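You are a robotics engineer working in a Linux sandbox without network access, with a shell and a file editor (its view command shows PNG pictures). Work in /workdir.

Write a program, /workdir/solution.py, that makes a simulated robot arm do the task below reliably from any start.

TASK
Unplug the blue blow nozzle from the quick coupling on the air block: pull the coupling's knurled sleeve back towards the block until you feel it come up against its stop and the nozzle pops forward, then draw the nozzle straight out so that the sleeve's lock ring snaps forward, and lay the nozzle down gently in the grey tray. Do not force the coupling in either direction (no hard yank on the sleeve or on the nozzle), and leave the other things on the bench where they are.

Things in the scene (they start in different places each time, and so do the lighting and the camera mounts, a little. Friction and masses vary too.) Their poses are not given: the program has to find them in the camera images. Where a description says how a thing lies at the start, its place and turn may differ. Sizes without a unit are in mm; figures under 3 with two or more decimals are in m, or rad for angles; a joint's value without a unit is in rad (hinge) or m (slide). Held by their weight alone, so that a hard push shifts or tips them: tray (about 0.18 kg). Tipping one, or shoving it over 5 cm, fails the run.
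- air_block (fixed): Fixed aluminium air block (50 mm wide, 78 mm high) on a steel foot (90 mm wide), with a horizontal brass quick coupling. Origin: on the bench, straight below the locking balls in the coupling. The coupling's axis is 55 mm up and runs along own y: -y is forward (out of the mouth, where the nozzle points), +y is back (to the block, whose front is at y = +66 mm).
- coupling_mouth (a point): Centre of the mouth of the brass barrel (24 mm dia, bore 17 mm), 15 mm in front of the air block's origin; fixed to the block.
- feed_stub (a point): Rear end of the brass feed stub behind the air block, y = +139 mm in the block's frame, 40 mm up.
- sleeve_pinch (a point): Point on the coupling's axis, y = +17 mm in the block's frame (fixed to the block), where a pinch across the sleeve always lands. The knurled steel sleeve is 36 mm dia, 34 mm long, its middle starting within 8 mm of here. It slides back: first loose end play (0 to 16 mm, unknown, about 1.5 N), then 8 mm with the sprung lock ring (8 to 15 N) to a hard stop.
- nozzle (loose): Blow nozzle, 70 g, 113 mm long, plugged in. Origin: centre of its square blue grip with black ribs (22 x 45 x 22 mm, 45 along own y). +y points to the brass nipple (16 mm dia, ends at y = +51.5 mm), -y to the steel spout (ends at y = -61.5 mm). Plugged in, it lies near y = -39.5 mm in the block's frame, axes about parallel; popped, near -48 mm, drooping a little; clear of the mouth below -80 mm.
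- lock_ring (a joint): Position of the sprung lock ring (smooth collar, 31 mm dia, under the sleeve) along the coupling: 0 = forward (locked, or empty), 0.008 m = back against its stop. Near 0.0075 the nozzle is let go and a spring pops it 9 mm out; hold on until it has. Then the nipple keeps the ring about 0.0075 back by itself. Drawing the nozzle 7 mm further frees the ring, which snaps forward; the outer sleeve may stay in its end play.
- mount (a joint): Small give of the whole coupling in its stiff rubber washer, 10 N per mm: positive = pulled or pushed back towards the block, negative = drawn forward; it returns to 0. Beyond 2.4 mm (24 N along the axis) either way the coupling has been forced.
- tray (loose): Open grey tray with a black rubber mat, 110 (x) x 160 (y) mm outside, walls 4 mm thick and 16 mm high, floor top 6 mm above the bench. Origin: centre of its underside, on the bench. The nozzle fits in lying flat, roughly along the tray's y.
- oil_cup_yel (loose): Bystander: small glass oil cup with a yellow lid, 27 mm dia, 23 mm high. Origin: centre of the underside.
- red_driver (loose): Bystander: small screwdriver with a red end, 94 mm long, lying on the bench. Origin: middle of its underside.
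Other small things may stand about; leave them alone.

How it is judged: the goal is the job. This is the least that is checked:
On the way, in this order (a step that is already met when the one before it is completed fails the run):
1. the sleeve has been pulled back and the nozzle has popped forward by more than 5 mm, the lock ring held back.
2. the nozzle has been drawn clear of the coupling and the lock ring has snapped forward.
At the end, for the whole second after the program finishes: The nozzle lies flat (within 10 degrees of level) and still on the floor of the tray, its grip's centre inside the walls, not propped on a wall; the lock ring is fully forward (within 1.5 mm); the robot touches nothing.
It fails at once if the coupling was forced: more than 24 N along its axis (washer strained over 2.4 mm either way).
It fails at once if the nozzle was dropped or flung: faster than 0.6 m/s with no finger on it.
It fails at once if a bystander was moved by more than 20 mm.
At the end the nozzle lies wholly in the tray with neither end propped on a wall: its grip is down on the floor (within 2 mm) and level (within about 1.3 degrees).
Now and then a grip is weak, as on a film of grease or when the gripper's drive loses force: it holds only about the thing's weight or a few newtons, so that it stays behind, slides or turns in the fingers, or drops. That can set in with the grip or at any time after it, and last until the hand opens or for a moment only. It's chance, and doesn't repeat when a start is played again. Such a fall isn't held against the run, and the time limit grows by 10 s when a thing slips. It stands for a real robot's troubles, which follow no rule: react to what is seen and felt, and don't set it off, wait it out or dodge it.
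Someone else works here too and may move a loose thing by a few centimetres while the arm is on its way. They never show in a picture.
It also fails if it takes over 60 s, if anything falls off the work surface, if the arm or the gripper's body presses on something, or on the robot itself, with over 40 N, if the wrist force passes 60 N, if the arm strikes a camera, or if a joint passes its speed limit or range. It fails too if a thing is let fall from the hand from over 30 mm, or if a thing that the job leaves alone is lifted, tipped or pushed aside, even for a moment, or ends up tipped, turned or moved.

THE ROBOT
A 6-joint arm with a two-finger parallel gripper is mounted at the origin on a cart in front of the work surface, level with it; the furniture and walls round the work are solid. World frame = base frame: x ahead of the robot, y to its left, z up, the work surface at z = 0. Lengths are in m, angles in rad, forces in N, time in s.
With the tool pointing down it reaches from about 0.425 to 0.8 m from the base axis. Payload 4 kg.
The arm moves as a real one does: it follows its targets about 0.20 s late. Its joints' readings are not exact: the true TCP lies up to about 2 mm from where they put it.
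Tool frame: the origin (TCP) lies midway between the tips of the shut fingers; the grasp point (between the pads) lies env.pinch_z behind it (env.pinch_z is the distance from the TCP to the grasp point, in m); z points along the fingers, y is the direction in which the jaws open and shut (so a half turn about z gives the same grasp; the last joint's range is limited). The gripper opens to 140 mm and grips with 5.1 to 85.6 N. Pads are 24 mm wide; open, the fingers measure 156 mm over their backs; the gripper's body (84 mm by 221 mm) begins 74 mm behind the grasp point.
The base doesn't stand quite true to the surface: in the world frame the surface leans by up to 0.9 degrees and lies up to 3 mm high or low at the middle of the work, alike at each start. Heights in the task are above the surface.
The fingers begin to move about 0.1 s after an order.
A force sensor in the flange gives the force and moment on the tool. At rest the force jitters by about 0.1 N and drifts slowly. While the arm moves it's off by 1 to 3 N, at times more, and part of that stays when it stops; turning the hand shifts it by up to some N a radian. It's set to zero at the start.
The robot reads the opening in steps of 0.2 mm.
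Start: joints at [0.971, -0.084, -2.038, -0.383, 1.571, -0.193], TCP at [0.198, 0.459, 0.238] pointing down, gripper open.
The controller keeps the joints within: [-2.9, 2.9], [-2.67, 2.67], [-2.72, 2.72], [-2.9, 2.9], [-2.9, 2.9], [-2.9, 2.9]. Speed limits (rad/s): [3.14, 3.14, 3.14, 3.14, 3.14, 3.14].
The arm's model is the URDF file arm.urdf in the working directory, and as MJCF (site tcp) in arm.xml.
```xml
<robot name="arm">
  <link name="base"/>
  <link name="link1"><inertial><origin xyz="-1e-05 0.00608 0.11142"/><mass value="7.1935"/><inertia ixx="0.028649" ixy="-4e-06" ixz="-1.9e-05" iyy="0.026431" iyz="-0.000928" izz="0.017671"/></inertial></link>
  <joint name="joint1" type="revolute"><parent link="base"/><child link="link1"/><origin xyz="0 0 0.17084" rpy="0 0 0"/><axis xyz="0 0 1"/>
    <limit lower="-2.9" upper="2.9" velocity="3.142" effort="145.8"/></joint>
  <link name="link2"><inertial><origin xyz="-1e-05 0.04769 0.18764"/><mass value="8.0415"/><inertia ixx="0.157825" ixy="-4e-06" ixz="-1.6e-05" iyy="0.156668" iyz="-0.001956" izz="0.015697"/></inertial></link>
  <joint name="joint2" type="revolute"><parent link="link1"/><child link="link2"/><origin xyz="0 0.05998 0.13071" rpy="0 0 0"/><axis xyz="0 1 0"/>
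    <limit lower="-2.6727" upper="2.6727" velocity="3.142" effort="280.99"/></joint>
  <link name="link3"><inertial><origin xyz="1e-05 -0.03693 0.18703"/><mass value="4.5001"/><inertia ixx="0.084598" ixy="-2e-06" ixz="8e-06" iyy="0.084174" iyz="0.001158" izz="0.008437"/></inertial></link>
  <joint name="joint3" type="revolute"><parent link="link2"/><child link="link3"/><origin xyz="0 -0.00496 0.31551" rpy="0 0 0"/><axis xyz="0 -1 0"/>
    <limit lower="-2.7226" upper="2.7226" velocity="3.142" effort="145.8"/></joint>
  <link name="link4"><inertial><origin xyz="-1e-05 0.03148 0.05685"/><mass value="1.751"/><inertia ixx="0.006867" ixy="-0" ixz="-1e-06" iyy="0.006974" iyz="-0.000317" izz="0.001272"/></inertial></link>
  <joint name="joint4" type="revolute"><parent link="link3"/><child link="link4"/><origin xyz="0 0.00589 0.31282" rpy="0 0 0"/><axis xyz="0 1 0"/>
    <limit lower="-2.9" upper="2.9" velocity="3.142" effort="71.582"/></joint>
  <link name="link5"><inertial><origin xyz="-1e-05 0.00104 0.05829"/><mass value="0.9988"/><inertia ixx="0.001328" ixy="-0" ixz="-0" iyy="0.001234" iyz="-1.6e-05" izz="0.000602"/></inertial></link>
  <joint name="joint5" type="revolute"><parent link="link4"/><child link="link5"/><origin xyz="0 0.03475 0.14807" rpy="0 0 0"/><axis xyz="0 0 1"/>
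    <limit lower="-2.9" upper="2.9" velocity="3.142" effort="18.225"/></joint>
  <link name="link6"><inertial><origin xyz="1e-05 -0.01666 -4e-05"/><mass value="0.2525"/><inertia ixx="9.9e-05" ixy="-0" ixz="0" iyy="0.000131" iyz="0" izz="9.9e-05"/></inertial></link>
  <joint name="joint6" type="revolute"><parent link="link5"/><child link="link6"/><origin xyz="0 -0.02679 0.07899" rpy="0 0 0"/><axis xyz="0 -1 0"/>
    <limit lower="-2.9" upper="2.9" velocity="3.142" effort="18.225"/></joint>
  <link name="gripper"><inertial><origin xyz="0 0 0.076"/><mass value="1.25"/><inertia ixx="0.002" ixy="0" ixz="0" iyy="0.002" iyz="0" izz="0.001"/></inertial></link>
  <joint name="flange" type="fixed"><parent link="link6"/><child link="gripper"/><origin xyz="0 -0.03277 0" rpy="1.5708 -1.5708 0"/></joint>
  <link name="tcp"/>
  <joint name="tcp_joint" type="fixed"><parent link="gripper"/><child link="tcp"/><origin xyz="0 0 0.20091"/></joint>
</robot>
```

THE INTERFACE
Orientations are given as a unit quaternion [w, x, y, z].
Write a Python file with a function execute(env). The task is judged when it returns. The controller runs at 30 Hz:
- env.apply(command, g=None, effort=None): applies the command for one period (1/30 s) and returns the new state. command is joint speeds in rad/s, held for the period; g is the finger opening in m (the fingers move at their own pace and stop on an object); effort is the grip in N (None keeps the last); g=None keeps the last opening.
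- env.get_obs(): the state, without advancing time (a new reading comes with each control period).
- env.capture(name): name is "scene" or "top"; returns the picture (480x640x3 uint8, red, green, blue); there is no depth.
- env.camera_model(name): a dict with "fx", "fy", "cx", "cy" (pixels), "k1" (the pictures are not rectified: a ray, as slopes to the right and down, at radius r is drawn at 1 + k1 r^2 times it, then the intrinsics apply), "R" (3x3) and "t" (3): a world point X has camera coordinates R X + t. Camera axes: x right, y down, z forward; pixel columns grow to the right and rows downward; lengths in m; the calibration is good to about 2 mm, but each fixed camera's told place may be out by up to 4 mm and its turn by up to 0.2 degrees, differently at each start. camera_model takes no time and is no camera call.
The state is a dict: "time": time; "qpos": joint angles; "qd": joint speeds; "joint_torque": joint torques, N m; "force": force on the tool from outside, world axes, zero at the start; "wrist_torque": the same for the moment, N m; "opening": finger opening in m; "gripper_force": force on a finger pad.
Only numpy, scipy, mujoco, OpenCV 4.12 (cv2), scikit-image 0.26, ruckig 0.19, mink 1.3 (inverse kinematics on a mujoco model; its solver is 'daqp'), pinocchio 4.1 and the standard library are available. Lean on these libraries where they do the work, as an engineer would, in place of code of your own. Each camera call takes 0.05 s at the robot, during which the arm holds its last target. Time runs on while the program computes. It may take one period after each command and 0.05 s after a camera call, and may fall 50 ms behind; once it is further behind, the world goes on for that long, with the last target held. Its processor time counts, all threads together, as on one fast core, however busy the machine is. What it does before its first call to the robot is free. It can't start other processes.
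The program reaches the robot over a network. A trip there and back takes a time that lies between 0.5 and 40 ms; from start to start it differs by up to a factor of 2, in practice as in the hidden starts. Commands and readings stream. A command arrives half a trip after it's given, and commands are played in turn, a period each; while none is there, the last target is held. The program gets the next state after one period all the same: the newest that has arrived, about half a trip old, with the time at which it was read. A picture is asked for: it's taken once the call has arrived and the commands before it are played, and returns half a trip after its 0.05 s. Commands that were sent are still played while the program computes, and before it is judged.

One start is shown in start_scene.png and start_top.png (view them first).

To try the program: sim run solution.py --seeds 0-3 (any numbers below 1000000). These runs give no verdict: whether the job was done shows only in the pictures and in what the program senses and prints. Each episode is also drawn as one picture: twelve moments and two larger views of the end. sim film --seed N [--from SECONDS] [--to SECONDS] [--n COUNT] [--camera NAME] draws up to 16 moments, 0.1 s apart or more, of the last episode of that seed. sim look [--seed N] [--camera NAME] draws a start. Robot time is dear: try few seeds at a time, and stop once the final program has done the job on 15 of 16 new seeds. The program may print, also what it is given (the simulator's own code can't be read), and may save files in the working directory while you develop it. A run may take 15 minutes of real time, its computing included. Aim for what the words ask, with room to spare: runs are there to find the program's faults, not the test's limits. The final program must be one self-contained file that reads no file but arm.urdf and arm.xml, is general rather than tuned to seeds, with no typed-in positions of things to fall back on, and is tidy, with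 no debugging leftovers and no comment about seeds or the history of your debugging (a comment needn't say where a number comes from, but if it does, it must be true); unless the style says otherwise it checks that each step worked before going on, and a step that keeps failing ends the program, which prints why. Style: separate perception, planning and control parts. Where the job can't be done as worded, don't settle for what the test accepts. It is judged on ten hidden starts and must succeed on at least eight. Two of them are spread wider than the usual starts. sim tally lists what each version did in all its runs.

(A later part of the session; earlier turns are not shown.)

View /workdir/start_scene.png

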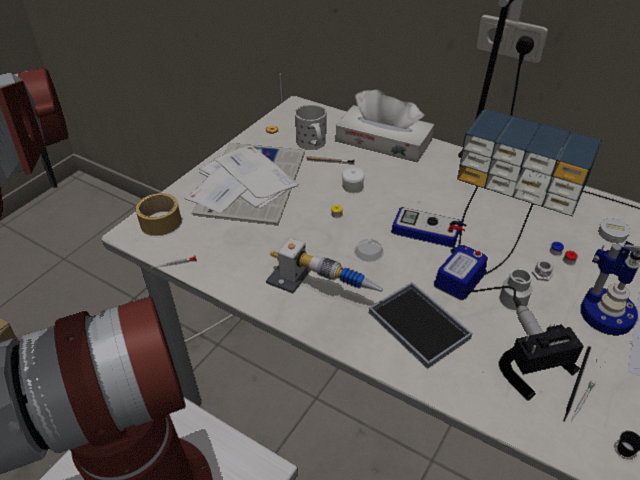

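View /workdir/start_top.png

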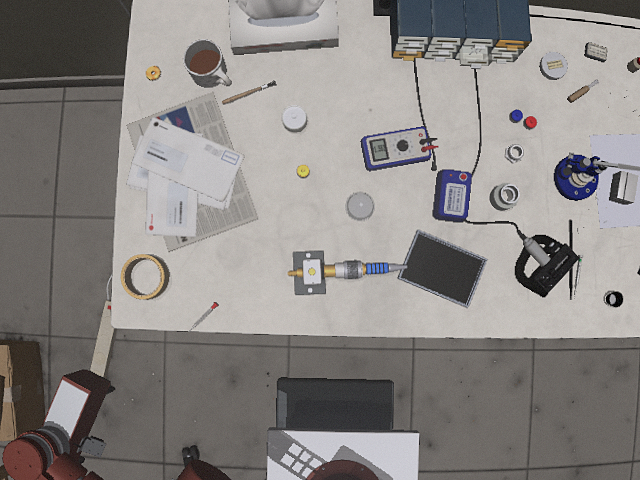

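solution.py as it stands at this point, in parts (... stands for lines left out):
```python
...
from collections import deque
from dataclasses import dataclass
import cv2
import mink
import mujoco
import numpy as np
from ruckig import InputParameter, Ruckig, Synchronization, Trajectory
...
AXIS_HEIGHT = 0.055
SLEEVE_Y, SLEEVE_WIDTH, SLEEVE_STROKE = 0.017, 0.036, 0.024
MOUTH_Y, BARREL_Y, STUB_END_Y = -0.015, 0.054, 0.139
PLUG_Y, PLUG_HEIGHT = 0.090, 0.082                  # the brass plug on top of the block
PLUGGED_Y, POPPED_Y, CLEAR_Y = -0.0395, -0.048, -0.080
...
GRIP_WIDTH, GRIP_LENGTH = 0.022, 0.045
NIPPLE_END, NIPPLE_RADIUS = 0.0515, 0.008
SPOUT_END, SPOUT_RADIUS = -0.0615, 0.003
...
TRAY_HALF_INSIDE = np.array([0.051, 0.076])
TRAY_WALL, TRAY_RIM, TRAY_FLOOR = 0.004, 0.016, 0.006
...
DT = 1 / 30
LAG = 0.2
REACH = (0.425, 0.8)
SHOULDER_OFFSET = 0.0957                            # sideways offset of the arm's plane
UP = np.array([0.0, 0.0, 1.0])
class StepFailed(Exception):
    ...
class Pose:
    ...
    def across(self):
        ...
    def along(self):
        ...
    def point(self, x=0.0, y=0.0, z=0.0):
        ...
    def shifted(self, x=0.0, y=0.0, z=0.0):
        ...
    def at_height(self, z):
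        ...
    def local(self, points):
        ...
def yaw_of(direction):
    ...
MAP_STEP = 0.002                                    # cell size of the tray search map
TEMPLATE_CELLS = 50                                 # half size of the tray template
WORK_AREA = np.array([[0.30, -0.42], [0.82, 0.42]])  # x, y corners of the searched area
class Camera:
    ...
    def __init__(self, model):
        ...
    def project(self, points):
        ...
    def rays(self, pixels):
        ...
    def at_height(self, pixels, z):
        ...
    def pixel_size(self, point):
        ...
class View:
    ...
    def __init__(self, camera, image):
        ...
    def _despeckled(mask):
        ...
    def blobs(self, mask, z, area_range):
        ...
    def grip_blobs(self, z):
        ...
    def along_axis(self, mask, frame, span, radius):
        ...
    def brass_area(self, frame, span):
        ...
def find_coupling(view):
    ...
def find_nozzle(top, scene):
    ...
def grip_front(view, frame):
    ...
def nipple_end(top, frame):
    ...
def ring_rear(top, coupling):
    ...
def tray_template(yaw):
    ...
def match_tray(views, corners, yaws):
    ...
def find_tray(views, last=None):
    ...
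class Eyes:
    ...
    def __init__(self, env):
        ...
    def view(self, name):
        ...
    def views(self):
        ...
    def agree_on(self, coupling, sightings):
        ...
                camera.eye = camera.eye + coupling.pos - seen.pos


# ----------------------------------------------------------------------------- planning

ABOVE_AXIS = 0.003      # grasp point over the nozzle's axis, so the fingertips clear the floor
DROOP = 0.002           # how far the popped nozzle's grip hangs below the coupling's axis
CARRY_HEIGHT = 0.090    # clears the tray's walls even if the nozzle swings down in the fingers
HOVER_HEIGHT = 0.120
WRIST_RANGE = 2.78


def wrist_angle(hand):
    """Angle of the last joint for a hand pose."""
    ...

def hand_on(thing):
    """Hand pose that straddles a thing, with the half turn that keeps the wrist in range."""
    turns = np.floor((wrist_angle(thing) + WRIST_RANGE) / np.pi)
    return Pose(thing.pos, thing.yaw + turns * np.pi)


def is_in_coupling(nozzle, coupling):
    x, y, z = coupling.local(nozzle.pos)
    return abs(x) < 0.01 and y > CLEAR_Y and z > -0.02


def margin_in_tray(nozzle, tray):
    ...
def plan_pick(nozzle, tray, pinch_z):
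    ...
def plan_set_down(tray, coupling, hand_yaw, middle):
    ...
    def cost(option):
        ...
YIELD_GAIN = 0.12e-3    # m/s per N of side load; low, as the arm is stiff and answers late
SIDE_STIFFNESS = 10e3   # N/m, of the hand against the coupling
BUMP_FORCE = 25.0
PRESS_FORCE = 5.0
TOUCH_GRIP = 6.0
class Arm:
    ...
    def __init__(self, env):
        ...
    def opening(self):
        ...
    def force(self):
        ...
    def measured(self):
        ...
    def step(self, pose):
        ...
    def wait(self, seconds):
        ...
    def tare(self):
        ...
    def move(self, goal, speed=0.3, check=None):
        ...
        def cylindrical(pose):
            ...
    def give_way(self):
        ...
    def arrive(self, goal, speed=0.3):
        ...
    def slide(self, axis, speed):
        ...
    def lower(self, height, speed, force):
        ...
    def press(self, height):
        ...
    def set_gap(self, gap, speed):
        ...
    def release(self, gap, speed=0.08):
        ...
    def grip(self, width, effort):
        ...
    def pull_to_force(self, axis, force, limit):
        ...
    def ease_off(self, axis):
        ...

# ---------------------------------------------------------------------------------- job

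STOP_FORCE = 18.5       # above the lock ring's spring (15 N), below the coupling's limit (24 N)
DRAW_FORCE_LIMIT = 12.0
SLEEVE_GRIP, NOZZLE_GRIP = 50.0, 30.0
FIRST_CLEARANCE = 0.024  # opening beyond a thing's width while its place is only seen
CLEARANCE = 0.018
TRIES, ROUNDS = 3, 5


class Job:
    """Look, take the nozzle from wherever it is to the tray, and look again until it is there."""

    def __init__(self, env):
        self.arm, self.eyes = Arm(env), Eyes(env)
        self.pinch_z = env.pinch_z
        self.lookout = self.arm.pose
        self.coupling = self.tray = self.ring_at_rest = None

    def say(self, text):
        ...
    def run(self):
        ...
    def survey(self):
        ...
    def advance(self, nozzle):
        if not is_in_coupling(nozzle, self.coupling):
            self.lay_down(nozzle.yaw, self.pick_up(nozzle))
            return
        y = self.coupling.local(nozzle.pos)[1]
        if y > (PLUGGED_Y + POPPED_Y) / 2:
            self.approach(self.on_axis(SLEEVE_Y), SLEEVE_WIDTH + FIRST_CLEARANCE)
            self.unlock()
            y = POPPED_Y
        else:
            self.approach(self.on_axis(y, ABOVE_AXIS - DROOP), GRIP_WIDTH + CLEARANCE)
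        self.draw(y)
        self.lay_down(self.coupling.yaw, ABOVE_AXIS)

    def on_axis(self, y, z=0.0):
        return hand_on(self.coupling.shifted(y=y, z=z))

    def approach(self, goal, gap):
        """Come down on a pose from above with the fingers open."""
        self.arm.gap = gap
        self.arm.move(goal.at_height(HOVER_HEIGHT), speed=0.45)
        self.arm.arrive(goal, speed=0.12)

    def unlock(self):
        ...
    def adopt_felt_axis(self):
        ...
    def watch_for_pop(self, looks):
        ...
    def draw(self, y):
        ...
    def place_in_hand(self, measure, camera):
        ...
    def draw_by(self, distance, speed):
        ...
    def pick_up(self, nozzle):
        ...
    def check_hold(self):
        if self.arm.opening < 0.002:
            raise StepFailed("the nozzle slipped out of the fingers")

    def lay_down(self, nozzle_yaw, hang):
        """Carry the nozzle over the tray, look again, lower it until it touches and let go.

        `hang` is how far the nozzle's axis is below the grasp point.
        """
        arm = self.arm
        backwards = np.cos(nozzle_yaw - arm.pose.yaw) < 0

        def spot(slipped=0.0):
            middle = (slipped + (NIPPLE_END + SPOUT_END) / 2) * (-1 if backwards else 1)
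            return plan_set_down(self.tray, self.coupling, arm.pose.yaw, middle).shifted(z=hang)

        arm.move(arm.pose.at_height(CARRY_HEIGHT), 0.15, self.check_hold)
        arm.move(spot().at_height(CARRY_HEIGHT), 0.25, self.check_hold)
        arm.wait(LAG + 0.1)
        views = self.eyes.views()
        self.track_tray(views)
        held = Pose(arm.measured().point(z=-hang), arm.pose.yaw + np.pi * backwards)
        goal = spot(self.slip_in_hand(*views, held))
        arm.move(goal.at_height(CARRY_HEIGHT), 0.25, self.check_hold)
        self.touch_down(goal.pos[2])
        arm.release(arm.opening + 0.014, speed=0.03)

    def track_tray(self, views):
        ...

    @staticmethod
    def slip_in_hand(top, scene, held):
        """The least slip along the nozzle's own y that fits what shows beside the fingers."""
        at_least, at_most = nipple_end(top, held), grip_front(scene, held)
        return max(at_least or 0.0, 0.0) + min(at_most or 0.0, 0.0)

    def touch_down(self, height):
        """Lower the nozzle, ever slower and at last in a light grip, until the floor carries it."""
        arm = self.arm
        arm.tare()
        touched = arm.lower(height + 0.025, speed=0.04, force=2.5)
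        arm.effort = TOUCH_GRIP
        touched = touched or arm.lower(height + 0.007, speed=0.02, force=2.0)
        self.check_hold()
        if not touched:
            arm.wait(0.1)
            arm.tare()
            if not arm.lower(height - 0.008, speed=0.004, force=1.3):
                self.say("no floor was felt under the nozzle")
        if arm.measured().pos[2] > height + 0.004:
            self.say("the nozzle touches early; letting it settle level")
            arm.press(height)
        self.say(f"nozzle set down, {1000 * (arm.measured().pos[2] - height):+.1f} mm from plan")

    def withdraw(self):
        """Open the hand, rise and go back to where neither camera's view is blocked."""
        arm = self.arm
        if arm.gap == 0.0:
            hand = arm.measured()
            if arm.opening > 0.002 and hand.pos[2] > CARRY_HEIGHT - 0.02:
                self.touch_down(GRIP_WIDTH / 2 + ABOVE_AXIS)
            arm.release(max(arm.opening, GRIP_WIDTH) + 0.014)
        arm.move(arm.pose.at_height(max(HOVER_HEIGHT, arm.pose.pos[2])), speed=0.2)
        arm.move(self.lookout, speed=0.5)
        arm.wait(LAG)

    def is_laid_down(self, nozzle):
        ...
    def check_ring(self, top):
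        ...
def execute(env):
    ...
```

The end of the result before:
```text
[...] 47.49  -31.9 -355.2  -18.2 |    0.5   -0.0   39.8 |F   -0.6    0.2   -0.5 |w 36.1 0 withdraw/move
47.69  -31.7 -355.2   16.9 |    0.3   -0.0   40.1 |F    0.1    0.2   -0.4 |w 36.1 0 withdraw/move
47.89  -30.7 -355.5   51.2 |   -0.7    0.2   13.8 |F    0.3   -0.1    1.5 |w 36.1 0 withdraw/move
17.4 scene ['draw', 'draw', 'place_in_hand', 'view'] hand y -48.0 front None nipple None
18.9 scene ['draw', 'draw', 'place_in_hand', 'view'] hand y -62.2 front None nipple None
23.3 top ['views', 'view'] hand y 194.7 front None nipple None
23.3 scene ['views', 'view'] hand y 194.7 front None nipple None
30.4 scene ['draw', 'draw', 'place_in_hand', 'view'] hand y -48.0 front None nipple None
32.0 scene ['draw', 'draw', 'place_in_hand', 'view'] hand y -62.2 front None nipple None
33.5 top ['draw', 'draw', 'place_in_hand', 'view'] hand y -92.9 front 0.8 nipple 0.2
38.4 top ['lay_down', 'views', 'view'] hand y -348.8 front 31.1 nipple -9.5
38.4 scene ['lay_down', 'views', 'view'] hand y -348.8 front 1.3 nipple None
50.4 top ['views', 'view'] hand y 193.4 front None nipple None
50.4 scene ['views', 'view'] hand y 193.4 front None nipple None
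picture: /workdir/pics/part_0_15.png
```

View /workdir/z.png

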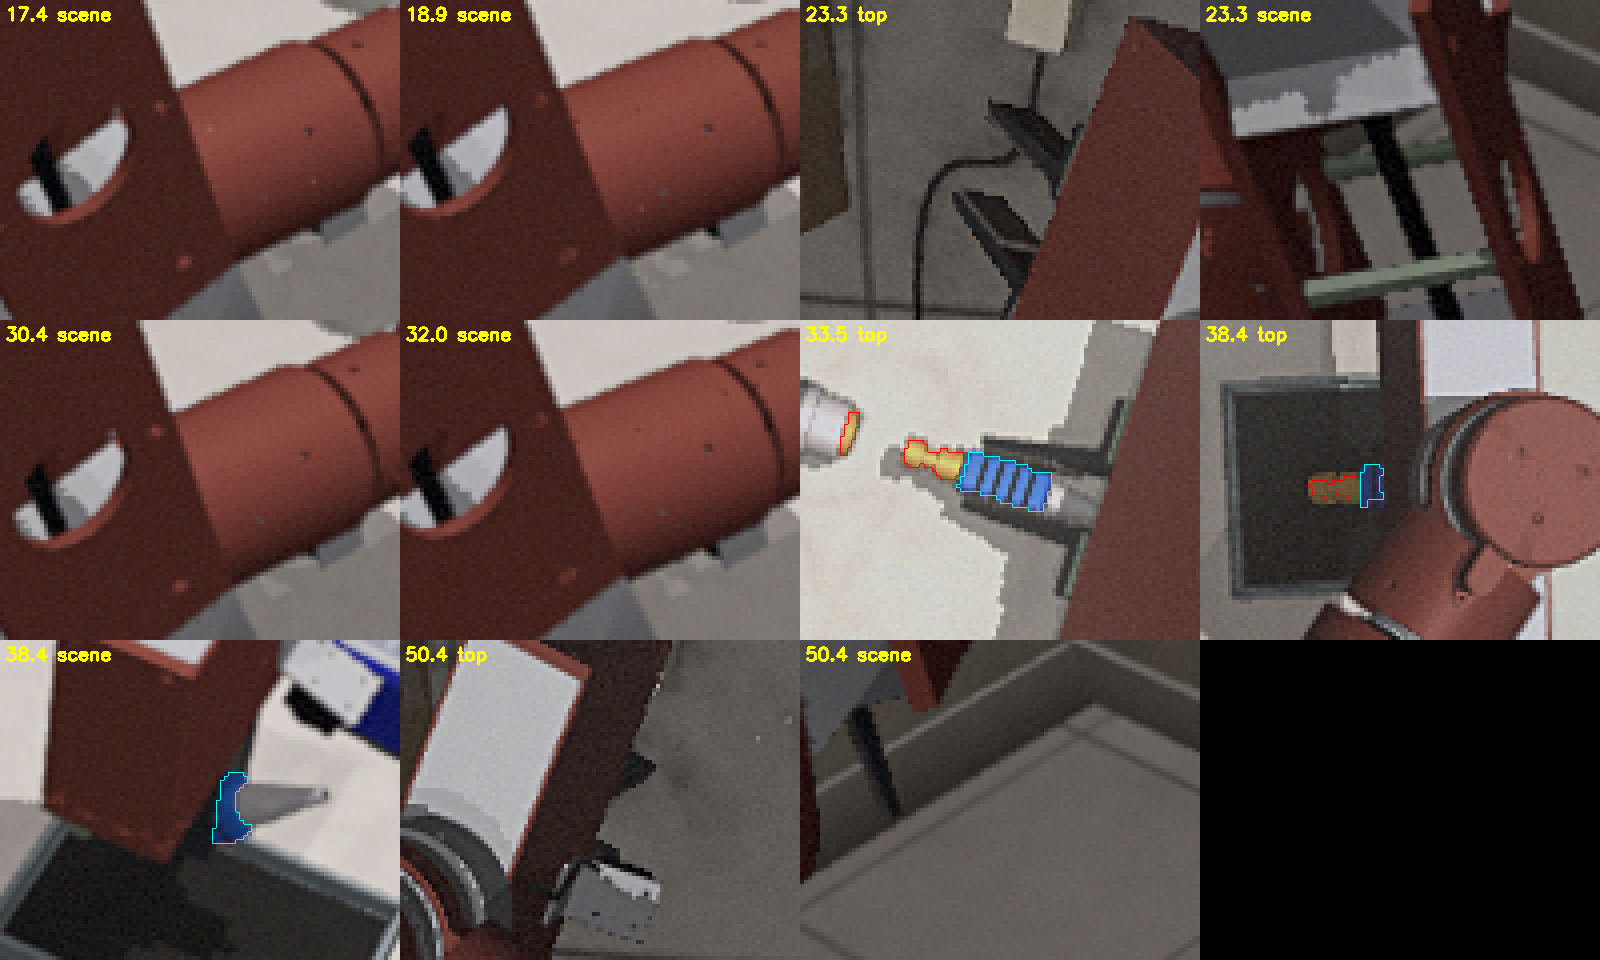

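```bash
cd /workdir; python - <<'E'
s=open("solution.py").read()
def rep(a,b):
    global s
    assert s.count(a)==1,(s.count(a),a); s=s.replace(a,b)
def between(a,b,new):
    global s
    i=s.index(a); j=s.index(b,i); s=s[:i]+new+s[j:]
between("    def touch_down","    def withdraw",'''    def touch_down(self, height):
        """Lower the nozzle, ever more slowly, until the floor carries it."""
        arm = self.arm
        arm.tare()
        for above, speed, force in DESCENT:
            touched = arm.lower(height + above, speed, force)
            self.check_hold()
            if touched:
                break
            arm.tare()
        else:
            self.say("no floor was felt under the nozzle")
        arm.effort = TOUCH_GRIP
        if arm.measured().pos[2] > height + 0.004:
            self.say("the nozzle touches early; letting it settle level")
            arm.press(height)
        self.say(f"nozzle set down, {1000 * (arm.measured().pos[2] - height):+.1f} mm from plan")

''')
rep("TRIES, ROUNDS = 3, 5\n","""# Stages of the set-down: (height above the expected floor, speed, force that means touch).
DESCENT = ((0.025, 0.04, 2.5), (0.012, 0.02, 2.0), (0.005, 0.008, 1.6), (-0.008, 0.004, 1.3))
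TRIES, ROUNDS = 3, 5
""")
rep("""    def on_axis(self, y, z=0.0):
        return hand_on(self.coupling.shifted(y=y, z=z))

""","")
s=s.replace("self.on_axis(","hand_on_axis(self.coupling, ").replace("hand_on_axis(self.coupling, y, ABOVE_AXIS - DROOP)","hand_on_popped(self.coupling, y)")
rep("def is_in_coupling",'''def hand_on_axis(coupling, y):
    """Hand pose on the coupling's axis, with one half turn that serves all along it."""
    return Pose(coupling.point(y=y), hand_on(coupling.shifted(y=1.5 * CLEAR_Y)).yaw)


def hand_on_popped(coupling, y):
    return hand_on_axis(coupling, y).shifted(z=ABOVE_AXIS - DROOP)


def is_in_coupling''')
rep("""        arm.move(arm.pose.at_height(CARRY_HEIGHT), 0.15, self.check_hold)
        arm.move(spot().at_height(CARRY_HEIGHT), 0.25, self.check_hold)""","""        arm.move(arm.pose.at_height(CARRY_HEIGHT + hang), 0.15, self.check_hold)
        arm.move(spot().at_height(CARRY_HEIGHT + hang), 0.25, self.check_hold)""")
rep("arm.move(goal.at_height(CARRY_HEIGHT), 0.25","arm.move(goal.at_height(CARRY_HEIGHT + hang), 0.25")
rep("CARRY_HEIGHT = 0.090    # clears the tray's walls even if the nozzle swings down in the fingers","CARRY_HEIGHT = 0.087    # of the nozzle; clears the tray's walls even if it swings upright")
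rep("""            hand = arm.measured()
            if arm.opening > 0.002 and hand.pos[2] > CARRY_HEIGHT - 0.02:
""","""            if arm.opening > EMPTY_GAP and arm.measured().pos[2] > CARRY_HEIGHT - 0.02:
""")
rep("if self.arm.opening < 0.002:","if self.arm.opening < EMPTY_GAP:")
rep("CLEARANCE = 0.018\n","CLEARANCE = 0.018\nEMPTY_GAP = 0.002       # fingers shut further than this hold nothing\n")
rep('"""Open the hand, rise and go back to where neither camera\'s view is blocked."""','"""Let go (setting down first if still carrying) and go back to the lookout pose."""')
rep("self.lookout = self.arm.pose\n","self.lookout = self.arm.pose        # the start pose blocks neither camera's view\n")
open("solution.py","w").write(s)
E
awk 'length>100' solution.py; cat solution.py
```

```text
"""Unplug the blow nozzle from its quick coupling and lay it in the tray.

Perception turns pictures into poses, planning turns poses into hand goals, control moves
the arm by position and by force, and Job strings them together and checks each step.
Units are m, rad, N and s.
"""
from collections import deque
from dataclasses import dataclass

import cv2
import mink
import mujoco
import numpy as np
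from ruckig import InputParameter, Ruckig, Synchronization, Trajectory

# Air block, in its own frame.
AXIS_HEIGHT = 0.055
SLEEVE_Y, SLEEVE_WIDTH, SLEEVE_STROKE = 0.017, 0.036, 0.024
MOUTH_Y, BARREL_Y, STUB_END_Y = -0.015, 0.054, 0.139
PLUG_Y, PLUG_HEIGHT = 0.090, 0.082                  # the brass plug on top of the block
PLUGGED_Y, POPPED_Y, CLEAR_Y = -0.0395, -0.048, -0.080

# Nozzle, in its own frame.
GRIP_WIDTH, GRIP_LENGTH = 0.022, 0.045
NIPPLE_END, NIPPLE_RADIUS = 0.0515, 0.008
SPOUT_END, SPOUT_RADIUS = -0.0615, 0.003

# Tray.
TRAY_HALF_INSIDE = np.array([0.051, 0.076])
TRAY_WALL, TRAY_RIM, TRAY_FLOOR = 0.004, 0.016, 0.006

# Robot.
DT = 1 / 30
LAG = 0.2
REACH = (0.425, 0.8)
SHOULDER_OFFSET = 0.0957                            # sideways offset of the arm's plane
UP = np.array([0.0, 0.0, 1.0])


class StepFailed(Exception):
    """A step did not work; the job takes a fresh look and tries again."""


@dataclass
class Pose:
    """A place and a turn about the vertical. The hand's jaws shut along its `across`."""
    pos: np.ndarray
    yaw: float

    @property
    def across(self):
        return np.array([np.cos(self.yaw), np.sin(self.yaw), 0.0])

    @property
    def along(self):
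        return np.array([-np.sin(self.yaw), np.cos(self.yaw), 0.0])

    def point(self, x=0.0, y=0.0, z=0.0):
        return self.pos + x * self.across + y * self.along + z * UP

    def shifted(self, x=0.0, y=0.0, z=0.0):
        return Pose(self.point(x, y, z), self.yaw)

    def at_height(self, z):
        return Pose(np.append(self.pos[:2], z), self.yaw)

    def local(self, points):
        return (points - self.pos) @ np.column_stack([self.across, self.along, UP])


def yaw_of(direction):
    """Yaw of the pose whose own y points in this direction."""
    return float(np.arctan2(-direction[0], direction[1]))


# --------------------------------------------------------------------------- perception

MAP_STEP = 0.002                                    # cell size of the tray search map
TEMPLATE_CELLS = 50                                 # half size of the tray template
WORK_AREA = np.array([[0.30, -0.42], [0.82, 0.42]])  # x, y corners of the searched area


class Camera:
    """Geometry of one fixed camera."""

    def __init__(self, model):
        self.K = np.array([[model["fx"], 0, model["cx"]], [0, model["fy"], model["cy"]], [0, 0, 1]])
        self.k1 = model["k1"]
        self.R = np.array(model["R"])
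        self.eye = -self.R.T @ np.array(model["t"])

    def project(self, points):
        seen = (points - self.eye) @ self.R.T
        slope = seen[..., :2] / seen[..., 2:]
        slope = slope * (1 + self.k1 * np.sum(slope ** 2, axis=-1, keepdims=True))
        return slope * np.diag(self.K)[:2] + self.K[:2, 2]

    def rays(self, pixels):
        slope = cv2.undistortPointsIter(
            np.asarray(pixels, float).reshape(-1, 1, 2), self.K, np.array([self.k1, 0, 0, 0]),
            None, None, (cv2.TERM_CRITERIA_COUNT, 12, 0)).reshape(-1, 2)
        return np.column_stack([slope, np.ones(len(slope))]) @ self.R

    def at_height(self, pixels, z):
        """Where the pixels' rays meet a level plane."""
        rays = self.rays(pixels)
        return self.eye + rays * (z - self.eye[2]) / rays[:, 2:]

    def pixel_size(self, point):
        return (point - self.eye) @ self.R[2] / self.K[0, 0]


class View:
    """One picture, balanced so that the bench is white, with its blue and brass pixels."""

    def __init__(self, camera, image):
        self.camera = camera
        x, y = np.meshgrid(np.linspace(*REACH, 25), np.linspace(-0.3, 0.3, 40))
        u, v = camera.project(np.stack([x, y, 0 * x], -1)).reshape(-1, 2).T.astype(int)
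        samples = image[v.clip(0, image.shape[0] - 1), u.clip(0, image.shape[1] - 1)]
        level = samples.sum(axis=1)
        bench = np.median(samples[level >= np.median(level)], axis=0)
        smooth = cv2.GaussianBlur(image.astype(np.float32), (3, 3), 0.45)
        r, g, b = (c / float(white) for c, white in zip(cv2.split(smooth), bench))
        self.shade = np.maximum(np.maximum(r, g), b).clip(0.2, 0.65)
        tint = b - r
        blue = (tint > 0.12) & (tint > 0.33 * b) & (g - r > 0.16 * tint) & (g - r < 0.55 * tint)
        ribless = cv2.morphologyEx(blue.astype(np.uint8), cv2.MORPH_CLOSE, np.ones((3, 3)))
        self.blue = self._despeckled(ribless)
        self.brass = self._despeckled((np.minimum(r, g) - b > 0.13) & (b < 0.78 * g))

    @staticmethod
    def _despeckled(mask):
        _, labels, stats, _ = cv2.connectedComponentsWithStats(mask.astype(np.uint8))
        keep = stats[:, cv2.CC_STAT_AREA] >= 6
        keep[0] = False
        return keep[labels].astype(np.uint8)

    def blobs(self, mask, z, area_range):
        """Outline centres (pixels) and hulls of the blobs that have this area at height z."""
        found = []
        for outline in cv2.findContours(mask, cv2.RETR_EXTERNAL, cv2.CHAIN_APPROX_NONE)[0]:
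            hull = cv2.convexHull(outline)
            moments = cv2.moments(hull)
            if moments["m00"] > 0:
                centre = np.array([moments["m10"], moments["m01"]]) / moments["m00"]
                place = self.camera.at_height(centre, z)[0]
                area = moments["m00"] * self.camera.pixel_size(place) ** 2
                inside = np.all((place[:2] > WORK_AREA[0]) & (place[:2] < WORK_AREA[1]))
                if inside and area_range[0] < area < area_range[1]:
                    found.append((centre, hull[:, 0]))
        return found

    def grip_blobs(self, z):
        return self.blobs(self.blue, z, (500e-6, 2000e-6))

    def along_axis(self, mask, frame, span, radius):
        """For the mask's pixels drawn near a stretch of the frame's y axis: their y values."""
        ends = self.camera.project(np.array([frame.point(y=y) for y in span]))
        step = ends[1] - ends[0]
        offsets = np.argwhere(mask)[:, ::-1] - ends[0]
        share = offsets @ step / (step @ step)
        aside = np.abs(offsets @ [-step[1], step[0]]) / np.linalg.norm(step)
        near = (share > 0) & (share < 1) & (aside * self.camera.pixel_size(frame.pos) < radius)
        return span[0] + share[near] * (span[1] - span[0])

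    def brass_area(self, frame, span):
        count = len(self.along_axis(self.brass, frame, span, 0.012))
        return count * self.camera.pixel_size(frame.pos) ** 2


def find_coupling(view):
    """Frame on the coupling's axis above the block's origin, while the nozzle is plugged in."""
    camera = view.camera
    plugs = [camera.at_height(centre, PLUG_HEIGHT)[0]
             for centre, _ in view.blobs(view.brass, PLUG_HEIGHT, (25e-6, 250e-6))]
    best, best_support = None, 100e-6
    for centre, _ in view.grip_blobs(AXIS_HEIGHT):
        grip = camera.at_height(centre, AXIS_HEIGHT)[0]
        for plug in plugs:
            if abs(np.linalg.norm((plug - grip)[:2]) - (PLUG_Y - PLUGGED_Y)) > 0.008:
                continue
            frame = Pose(grip, yaw_of(plug - grip)).shifted(y=-PLUGGED_Y)
            support = view.brass_area(frame, (BARREL_Y - 0.014, BARREL_Y + 0.022))
            if support > best_support:
                best, best_support = frame, support
    return best


def find_nozzle(top, scene):
    """Pose of the nozzle wherever it is, seen with the arm out of the way."""
    lying = TRAY_FLOOR + GRIP_WIDTH / 2
    best, best_support = None, 25e-6
    for centre, hull in top.grip_blobs(lying):
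        outline = top.camera.at_height(hull, lying)
        shape = cv2.moments((outline[:, :2] * 1000).astype(np.float32))
        angle = 0.5 * np.arctan2(2 * shape["mu11"], shape["mu20"] - shape["mu02"])
        for yaw in (angle - np.pi / 2, angle + np.pi / 2):
            pose = Pose(top.camera.at_height(centre, lying)[0], yaw)
            support = top.brass_area(pose, (GRIP_LENGTH / 2, NIPPLE_END))
            if support > best_support:
                best, best_support, ray = pose, support, top.camera.rays(centre)[0]
    if best is None:
        return None
    for centre, _ in scene.grip_blobs(lying):
        both = np.column_stack([ray, -scene.camera.rays(centre)[0]])
        baseline = scene.camera.eye - top.camera.eye
        depths = np.linalg.lstsq(both, baseline, rcond=None)[0]
        crossing = top.camera.eye + depths[0] * ray
        if np.linalg.norm(both @ depths - baseline) < 0.008 and 0 < crossing[2] < 0.07:
            return Pose(crossing, best.yaw)
    return best


def grip_front(view, frame):
    """The y in this frame of the nozzle's centre, from the visible front end of its grip.

    Anything hiding that end makes the value too large, never too small.
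    """
    ys = view.along_axis(view.blue, frame, (-0.06, 0.06), 0.02)
    if len(ys) < 15:
        return None
    return np.sort(ys)[1] + GRIP_LENGTH / 2


def nipple_end(top, frame):
    """The y in this frame of the nozzle's centre, from the visible end of its nipple.

    Anything hiding that end makes the value too small, never too large.
    """
    ys = np.sort(top.along_axis(top.brass, frame, (0.02, 0.09), 0.012))
    nearest = np.split(ys, np.flatnonzero(np.diff(ys) > 0.008) + 1)[0]
    if len(nearest) < 6 or nearest[0] > 0.07:
        return None
    return min(nearest[-1] - NIPPLE_END, nearest[0] - GRIP_LENGTH / 2)


def ring_rear(top, coupling):
    """The y of the lock ring's rear edge, where the bare brass barrel begins."""
    ys = top.along_axis(top.brass, coupling, (BARREL_Y - 0.024, BARREL_Y + 0.012), 0.008)
    return np.percentile(ys, 5) if len(ys) >= 15 else None


def tray_template(yaw):
    """Correlation kernel for a light rim round a dark inside."""
    cells = MAP_STEP * np.arange(-TEMPLATE_CELLS, TEMPLATE_CELLS + 1)
    x, y = np.meshgrid(cells, cells, indexing="ij")
    local = Pose(np.zeros(3), yaw).local(np.stack([x, y, 0 * x], -1))
    outside = np.max(np.abs(local[..., :2]) - TRAY_HALF_INSIDE, axis=-1)
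    rim = np.clip(1.5 - np.abs(outside - TRAY_WALL / 2) / MAP_STEP, 0, 1)
    edge = np.clip(3 - np.abs(outside + 0.005) / MAP_STEP, 0, 1)
    mat = (outside < -0.012).astype(float)
    return (rim / rim.sum() - 0.6 * edge / edge.sum() - 0.4 * mat / mat.sum()).astype(np.float32)


def match_tray(views, corners, yaws):
    """Best fit of the tray's rim with its centre between two corners: (contrast, pose).

    The views are laid over each other at the rim's height, so one fills in what another misses.
    """
    margin = MAP_STEP * TEMPLATE_CELLS
    xs, ys = (np.arange(lo - margin, hi + margin, MAP_STEP) for lo, hi in np.transpose(corners))
    x, y = np.meshgrid(xs, ys, indexing="ij")
    grid = np.stack([x, y, np.full_like(x, TRAY_RIM)], -1)
    plan = np.mean([cv2.remap(view.shade, view.camera.project(grid).astype(np.float32), None,
                              cv2.INTER_LINEAR, borderMode=cv2.BORDER_REPLICATE)
                    for view in views], axis=0)
    fits = []
    for yaw in yaws:
        _, contrast, _, (j, i) = cv2.minMaxLoc(
            cv2.matchTemplate(plan, tray_template(yaw), cv2.TM_CCORR))
        fits.append((contrast, Pose(np.array([xs[i] + margin, ys[j] + margin, 0.0]), yaw)))
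    return max(fits, key=lambda fit: fit[0])


def find_tray(views, last=None):
    """Pose of the tray, searched everywhere or within a hand's breadth of its last pose."""
    if last is None:
        _, rough = match_tray(views, WORK_AREA, np.radians(np.arange(-90, 90, 6)))
    else:
        _, rough = match_tray(views, last.pos[:2] + [[-0.08], [0.08]],
                              last.yaw + np.radians(np.arange(-30, 31, 5)))
    contrast, tray = match_tray(views, rough.pos[:2] + [[-0.01], [0.01]],
                                rough.yaw + np.radians(np.arange(-4, 5)))
    return tray if contrast > 0.08 else None


class Eyes:
    """The two cameras, kept in agreement with each other and with the arm."""

    def __init__(self, env):
        self.env = env
        self.cameras = {name: Camera(env.camera_model(name)) for name in ("top", "scene")}

    def view(self, name):
        return View(self.cameras[name], self.env.capture(name))

    def views(self):
        return self.view("top"), self.view("scene")

    def agree_on(self, coupling, sightings):
        """Shift each camera so that the coupling it sighted is where it is now held to be."""
        for camera, seen in zip(self.cameras.values(), sightings):
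            if seen is not None:
                camera.eye = camera.eye + coupling.pos - seen.pos


# ----------------------------------------------------------------------------- planning

ABOVE_AXIS = 0.003      # grasp point over the nozzle's axis, so the fingertips clear the floor
DROOP = 0.002           # how far the popped nozzle's grip hangs below the coupling's axis
CARRY_HEIGHT = 0.087    # of the nozzle; clears the tray's walls even if it swings upright
HOVER_HEIGHT = 0.120
WRIST_RANGE = 2.78


def wrist_angle(hand):
    """Angle of the last joint for a hand pose."""
    x, y, _ = hand.pos
    return np.arctan2(y, x) - np.arcsin(SHOULDER_OFFSET / np.hypot(x, y)) - np.pi / 2 - hand.yaw


def hand_on(thing):
    """Hand pose that straddles a thing, with the half turn that keeps the wrist in range."""
    turns = np.floor((wrist_angle(thing) + WRIST_RANGE) / np.pi)
    return Pose(thing.pos, thing.yaw + turns * np.pi)


def hand_on_axis(coupling, y):
    """Hand pose on the coupling's axis, with one half turn that serves all along it."""
    return Pose(coupling.point(y=y), hand_on(coupling.shifted(y=1.5 * CLEAR_Y)).yaw)


def hand_on_popped(coupling, y):
    return hand_on_axis(coupling, y).shifted(z=ABOVE_AXIS - DROOP)


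def is_in_coupling(nozzle, coupling):
    x, y, z = coupling.local(nozzle.pos)
    return abs(x) < 0.01 and y > CLEAR_Y and z > -0.02


def margin_in_tray(nozzle, tray):
    """Least gap between the nozzle's outline and the tray's walls; negative if over one."""
    outline = [nozzle.point(side * radius, y) for side in (-1, 1) for y, radius in (
        (NIPPLE_END, NIPPLE_RADIUS), (GRIP_LENGTH / 2, GRIP_WIDTH / 2),
        (-GRIP_LENGTH / 2, GRIP_WIDTH / 2), (SPOUT_END, SPOUT_RADIUS))]
    return np.min(TRAY_HALF_INSIDE - np.abs(tray.local(np.array(outline))[:, :2]))


def plan_pick(nozzle, tray, pinch_z):
    """Hand pose for a loose nozzle; the fingertips stay above any tray wall in their way."""
    in_tray = np.all(np.abs(tray.local(nozzle.pos)[:2]) < TRAY_HALF_INSIDE)
    height = max(TRAY_FLOOR * in_tray + GRIP_WIDTH / 2, nozzle.pos[2] - 0.004) + ABOVE_AXIS
    swept = tray.local(np.array([nozzle.point(x, y) for x in np.linspace(-0.03, 0.03, 16)
                                 for y in np.linspace(-0.013, 0.013, 7)]))
< truncated lines 357-495 >
... z = self.pose.pos[2]
            stalled += z <= height
            self.step(self.pose.at_height(max(z - speed * DT, min(z, height))))
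            if self.force[2] > force:
                self.give_way()
                return True
        return False

    def press(self, height):
        """Press lightly down towards a height, following sideways, for as long as it gives."""
        heights = deque(maxlen=round(0.8 / DT))
        while self.pose.pos[2] > height:
            heights.append(self.pose.pos[2])
            if len(heights) == heights.maxlen and heights[0] - heights[-1] < 0.001:
                break
            sink = np.clip(2e-3 * (PRESS_FORCE - self.force[2]), -0.002, 0.008)
            self.step(self.pose.shifted(y=1e-3 * (self.force @ self.pose.along) * DT, z=-sink * DT))

    def set_gap(self, gap, speed):
        """Open or shut the fingers at a gentle pace."""
        periods = int(abs(gap - self.opening) / speed / DT) + 1
        for self.gap in np.linspace(self.opening, gap, periods + 1)[1:]:
            self.step(self.pose)

    def release(self, gap, speed=0.08):
        self.set_gap(gap, speed)
        self.wait(LAG)

    def grip(self, width, effort):
        """Shut lightly, centre the hand on the thing by feel, then squeeze."""
        self.wait(LAG)
        self.tare()
        self.effort = TOUCH_GRIP
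        self.set_gap(width - 0.004, speed=0.04)
        self.gap = 0.0
        self.wait(LAG)
        for _ in range(3):
            push = self.force @ self.pose.across
            if abs(push) < 4.0:
                break
            off_centre = max(self.opening - width, 0) / 2 + abs(push) / SIDE_STIFFNESS
            self.move(self.pose.shifted(np.sign(push) * off_centre), speed=0.02)
            self.wait(LAG + 0.1)
        for self.effort in np.linspace(TOUCH_GRIP, effort, 10):
            self.slide(self.pose.along, 0.0)
        if abs(self.opening - width) > 0.0035:
            raise StepFailed(f"the fingers shut to {1000 * self.opening:.0f} mm, "
                             f"not on a thing {1000 * width:.0f} mm wide")

    def pull_to_force(self, axis, force, limit):
        """Slide along an axis until this force resists, slowing as it builds.

        Returns False if the fingers lose their hold or the hand passes the point `limit`.
        """
        width = self.opening
        for _ in range(round(10 / DT)):
            shortfall = force + self.force @ axis
            if shortfall <= 0:
                return True
            if (self.measured().pos - limit) @ axis > 0 or self.opening < width - 0.002:
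                break
            self.slide(axis, np.clip(0.9e-3 * shortfall, 0.002, 0.010))
        return False

    def ease_off(self, axis):
        """Back off until little force is left along the axis."""
        for _ in range(round(1.5 / DT)):
            if -self.force @ axis < 7.0:
                break
            self.slide(axis, -0.008)


# ---------------------------------------------------------------------------------- job

STOP_FORCE = 18.5       # above the lock ring's spring (15 N), below the coupling's limit (24 N)
DRAW_FORCE_LIMIT = 12.0
SLEEVE_GRIP, NOZZLE_GRIP = 50.0, 30.0
FIRST_CLEARANCE = 0.024  # opening beyond a thing's width while its place is only seen
CLEARANCE = 0.018
EMPTY_GAP = 0.002       # fingers shut further than this hold nothing
# Stages of the set-down: (height above the expected floor, speed, force that means touch).
DESCENT = ((0.025, 0.04, 2.5), (0.012, 0.02, 2.0), (0.005, 0.008, 1.6), (-0.008, 0.004, 1.3))
TRIES, ROUNDS = 3, 5


class Job:
    """Look, take the nozzle from wherever it is to the tray, and look again until it is there."""

    def __init__(self, env):
        self.arm, self.eyes = Arm(env), Eyes(env)
        self.pinch_z = env.pinch_z
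        self.lookout = self.arm.pose        # the start pose blocks neither camera's view
        self.coupling = self.tray = self.ring_at_rest = None

    def say(self, text):
        print(f"{self.arm.obs['time']:5.1f} s  {text}")

    def run(self):
        nozzle = self.survey()
        for _ in range(ROUNDS):
            try:
                self.advance(nozzle)
            except StepFailed as why:
                self.say(f"{why}; looking again")
            self.withdraw()
            views = self.eyes.views()
            nozzle = find_nozzle(*views)
            self.tray = find_tray(views, self.tray) or find_tray(views)
            if nozzle is None or self.tray is None:
                raise StepFailed(f"the {'nozzle' if nozzle is None else 'tray'} cannot be seen")
            if self.is_laid_down(nozzle):
                self.check_ring(views[0])
                return
        raise StepFailed(f"the nozzle is still not in the tray after {ROUNDS} rounds")

    def survey(self):
        """Find the coupling and the tray; returns the nozzle's pose."""
        for _ in range(TRIES):
            top, scene = self.eyes.views()
            from_top, from_scene = find_coupling(top), find_coupling(scene)
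            self.coupling = from_top or from_scene
            if self.coupling is None:
                continue
            if from_top and from_scene and np.linalg.norm(from_scene.pos - from_top.pos) < 0.02:
                self.coupling = Pose((from_top.pos + from_scene.pos) / 2, from_top.yaw)
                self.eyes.agree_on(self.coupling, (from_top, from_scene))
            self.tray = find_tray((top, scene))
            self.ring_at_rest = ring_rear(top, self.coupling)
            if self.tray is not None:
                return self.coupling.shifted(y=PLUGGED_Y)
        raise StepFailed(f"the {'coupling' if self.coupling is None else 'tray'} cannot be seen")

    def advance(self, nozzle):
        if not is_in_coupling(nozzle, self.coupling):
            self.lay_down(nozzle.yaw, self.pick_up(nozzle))
            return
        y = self.coupling.local(nozzle.pos)[1]
        if y > (PLUGGED_Y + POPPED_Y) / 2:
            self.approach(hand_on_axis(self.coupling, SLEEVE_Y), SLEEVE_WIDTH + FIRST_CLEARANCE)
            self.unlock()
            y = POPPED_Y
        else:
            self.approach(hand_on_popped(self.coupling, y), GRIP_WIDTH + CLEARANCE)
        self.draw(y)
        self.lay_down(self.coupling.yaw, ABOVE_AXIS)

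    def approach(self, goal, gap):
        """Come down on a pose from above with the fingers open."""
        self.arm.gap = gap
        self.arm.move(goal.at_height(HOVER_HEIGHT), speed=0.45)
        self.arm.arrive(goal, speed=0.12)

    def unlock(self):
        """Pull the sleeve back to its stop and hold it there until the nozzle has popped."""
        arm, axis = self.arm, self.coupling.along
        limit = self.coupling.point(y=SLEEVE_Y + SLEEVE_STROKE + 0.005)
        for _ in range(TRIES):
            arm.move(hand_on_axis(self.coupling, SLEEVE_Y), speed=0.1)
            arm.grip(SLEEVE_WIDTH, SLEEVE_GRIP)
            self.adopt_felt_axis()
            at_stop = arm.pull_to_force(axis, STOP_FORCE, limit)
            popped = self.watch_for_pop(looks=3 if at_stop else 1)
            if at_stop and not popped:
                at_stop = arm.pull_to_force(axis, STOP_FORCE + 1.5, limit)
                popped = self.watch_for_pop(looks=3)
            held = -arm.force @ axis
            arm.ease_off(axis)
            arm.release(SLEEVE_WIDTH + CLEARANCE)
            if popped:
                self.say(f"sleeve held back with {held:.1f} N, nozzle popped")
                return
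            if held > STOP_FORCE - 3:
                raise StepFailed("the sleeve is at its stop but no pop was seen")
            self.say("the fingers slid on the sleeve; gripping it afresh")
        raise StepFailed("the fingers keep sliding on the sleeve")

    def adopt_felt_axis(self):
        """The hand is centred on the sleeve: correct the coupling's place and the cameras."""
        seen = self.coupling
        self.coupling = seen.shifted(x=seen.local(self.arm.measured().pos)[0])
        self.eyes.agree_on(self.coupling, (seen, seen))

    def watch_for_pop(self, looks):
        plugged = self.coupling.shifted(y=PLUGGED_Y)
        for _ in range(looks):
            for _ in range(round(0.3 / DT)):
                self.arm.slide(self.coupling.along, 0.0)
            fronts = [grip_front(view, plugged) for view in self.eyes.views()]
            if any(y is not None and y < -0.003 for y in fronts):
                return True
        return False

    def draw(self, y):
        """Grip the popped nozzle at this y and draw it straight out, clear of the mouth."""
        arm, trial = self.arm, 0.014
        for _ in range(TRIES):
            arm.move(hand_on_popped(self.coupling, y), speed=0.12)
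            arm.wait(LAG)
            arm.grip(GRIP_WIDTH, NOZZLE_GRIP)
            before = self.place_in_hand(grip_front, "scene")
            self.draw_by(trial, speed=0.012)
            after = self.place_in_hand(grip_front, "scene")
            if before is None or after is None or after - before < 0.65 * trial:
                break
            self.say("the nozzle stayed behind; gripping it afresh")
            arm.release(GRIP_WIDTH + CLEARANCE)
        else:
            raise StepFailed("the nozzle does not follow the hand")
        y -= trial
        for _ in range(TRIES):
            self.draw_by(y - CLEAR_Y + 0.012, speed=0.025)
            slipped = max(self.place_in_hand(nipple_end, "top") or 0.0, 0.0)
            y = self.coupling.local(arm.measured().pos)[1] + slipped
            if y < CLEAR_Y - 0.005:
                self.say("nozzle drawn clear")
                return
        raise StepFailed("the nozzle does not come clear of the mouth")

    def place_in_hand(self, measure, camera):
        """The nozzle's y relative to the hand, measured along the coupling."""
        held = Pose(self.arm.measured().point(z=-ABOVE_AXIS), self.coupling.yaw)
        return measure(self.eyes.view(camera), held)

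    def draw_by(self, distance, speed):
        arm, out = self.arm, -self.coupling.along
        while distance > 0:
            resistance = -arm.force @ out
            if resistance > DRAW_FORCE_LIMIT:
                arm.ease_off(out)
                raise StepFailed("the nozzle is held fast")
            if arm.opening < 0.75 * GRIP_WIDTH:
                raise StepFailed("the fingers slid off the nozzle's grip")
            pace = min(speed, 0.006) if resistance > DRAW_FORCE_LIMIT / 2 else speed
            arm.slide(out, pace)
            distance -= pace * DT
        arm.wait(LAG + 0.1)

    def pick_up(self, nozzle):
        """Grip the loose nozzle where it lies; returns the grasp point's height over its axis."""
        arm = self.arm
        goal = plan_pick(nozzle, self.tray, self.pinch_z)
        self.approach(goal.at_height(max(goal.pos[2] + 0.015, 0.042)), GRIP_WIDTH + CLEARANCE)
        if arm.lower(goal.pos[2], speed=0.015, force=3.0):
            arm.move(arm.pose.shifted(z=0.001))
        arm.grip(GRIP_WIDTH, NOZZLE_GRIP)
        self.say("nozzle gripped where it lay")
        return np.clip(arm.measured().pos[2] - nozzle.pos[2], ABOVE_AXIS, 0.02)

    def check_hold(self):
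        if self.arm.opening < EMPTY_GAP:
            raise StepFailed("the nozzle slipped out of the fingers")

    def lay_down(self, nozzle_yaw, hang):
        """Carry the nozzle over the tray, look again, lower it until it touches and let go.

        `hang` is how far the nozzle's axis is below the grasp point.
        """
        arm = self.arm
        backwards = np.cos(nozzle_yaw - arm.pose.yaw) < 0

        def spot(slipped=0.0):
            middle = (slipped + (NIPPLE_END + SPOUT_END) / 2) * (-1 if backwards else 1)
            return plan_set_down(self.tray, self.coupling, arm.pose.yaw, middle).shifted(z=hang)

        arm.move(arm.pose.at_height(CARRY_HEIGHT + hang), 0.15, self.check_hold)
        arm.move(spot().at_height(CARRY_HEIGHT + hang), 0.25, self.check_hold)
        arm.wait(LAG + 0.1)
        views = self.eyes.views()
        self.track_tray(views)
        held = Pose(arm.measured().point(z=-hang), arm.pose.yaw + np.pi * backwards)
        goal = spot(self.slip_in_hand(*views, held))
        arm.move(goal.at_height(CARRY_HEIGHT + hang), 0.25, self.check_hold)
        self.touch_down(goal.pos[2])
        arm.release(arm.opening + 0.014, speed=0.03)

    def track_tray(self, views):
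        seen = find_tray(views, self.tray) or self.tray
        moved = np.linalg.norm(seen.pos - self.tray.pos)
        if moved > 0.008:
            self.say(f"the tray has moved by {1000 * moved:.0f} mm")
        self.tray = seen

    @staticmethod
    def slip_in_hand(top, scene, held):
        """The least slip along the nozzle's own y that fits what shows beside the fingers."""
        at_least, at_most = nipple_end(top, held), grip_front(scene, held)
        return max(at_least or 0.0, 0.0) + min(at_most or 0.0, 0.0)

    def touch_down(self, height):
        """Lower the nozzle, ever more slowly, until the floor carries it."""
        arm = self.arm
        arm.tare()
        for above, speed, force in DESCENT:
            touched = arm.lower(height + above, speed, force)
            self.check_hold()
            if touched:
                break
            arm.tare()
        else:
            self.say("no floor was felt under the nozzle")
        arm.effort = TOUCH_GRIP
        if arm.measured().pos[2] > height + 0.004:
            self.say("the nozzle touches early; letting it settle level")
            arm.press(height)
        self.say(f"nozzle set down, {1000 * (arm.measured().pos[2] - height):+.1f} mm from plan")

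    def withdraw(self):
        """Let go (setting down first if still carrying) and go back to the lookout pose."""
        arm = self.arm
        if arm.gap == 0.0:
            if arm.opening > EMPTY_GAP and arm.measured().pos[2] > CARRY_HEIGHT - 0.02:
                self.touch_down(GRIP_WIDTH / 2 + ABOVE_AXIS)
            arm.release(max(arm.opening, GRIP_WIDTH) + 0.014)
        arm.move(arm.pose.at_height(max(HOVER_HEIGHT, arm.pose.pos[2])), speed=0.2)
        arm.move(self.lookout, speed=0.5)
        arm.wait(LAG)

    def is_laid_down(self, nozzle):
        margin = margin_in_tray(nozzle, self.tray)
        if margin > 0.003 and nozzle.pos[2] < TRAY_FLOOR + GRIP_WIDTH:
            self.say(f"the nozzle lies in the tray, {1000 * margin:.0f} mm from the nearest wall")
            return True
        return False

    def check_ring(self, top):
        now = ring_rear(top, self.coupling)
        if now is None or self.ring_at_rest is None:
            self.say("the lock ring cannot be seen")
        elif now - self.ring_at_rest > 0.004:
            raise StepFailed("the lock ring has not snapped forward")


def execute(env):
    cv2.setNumThreads(1)
    job = Job(env)
    try:
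        job.run()
        job.say("done")
    except StepFailed as why:
        job.say(f"stopped: {why}")
```

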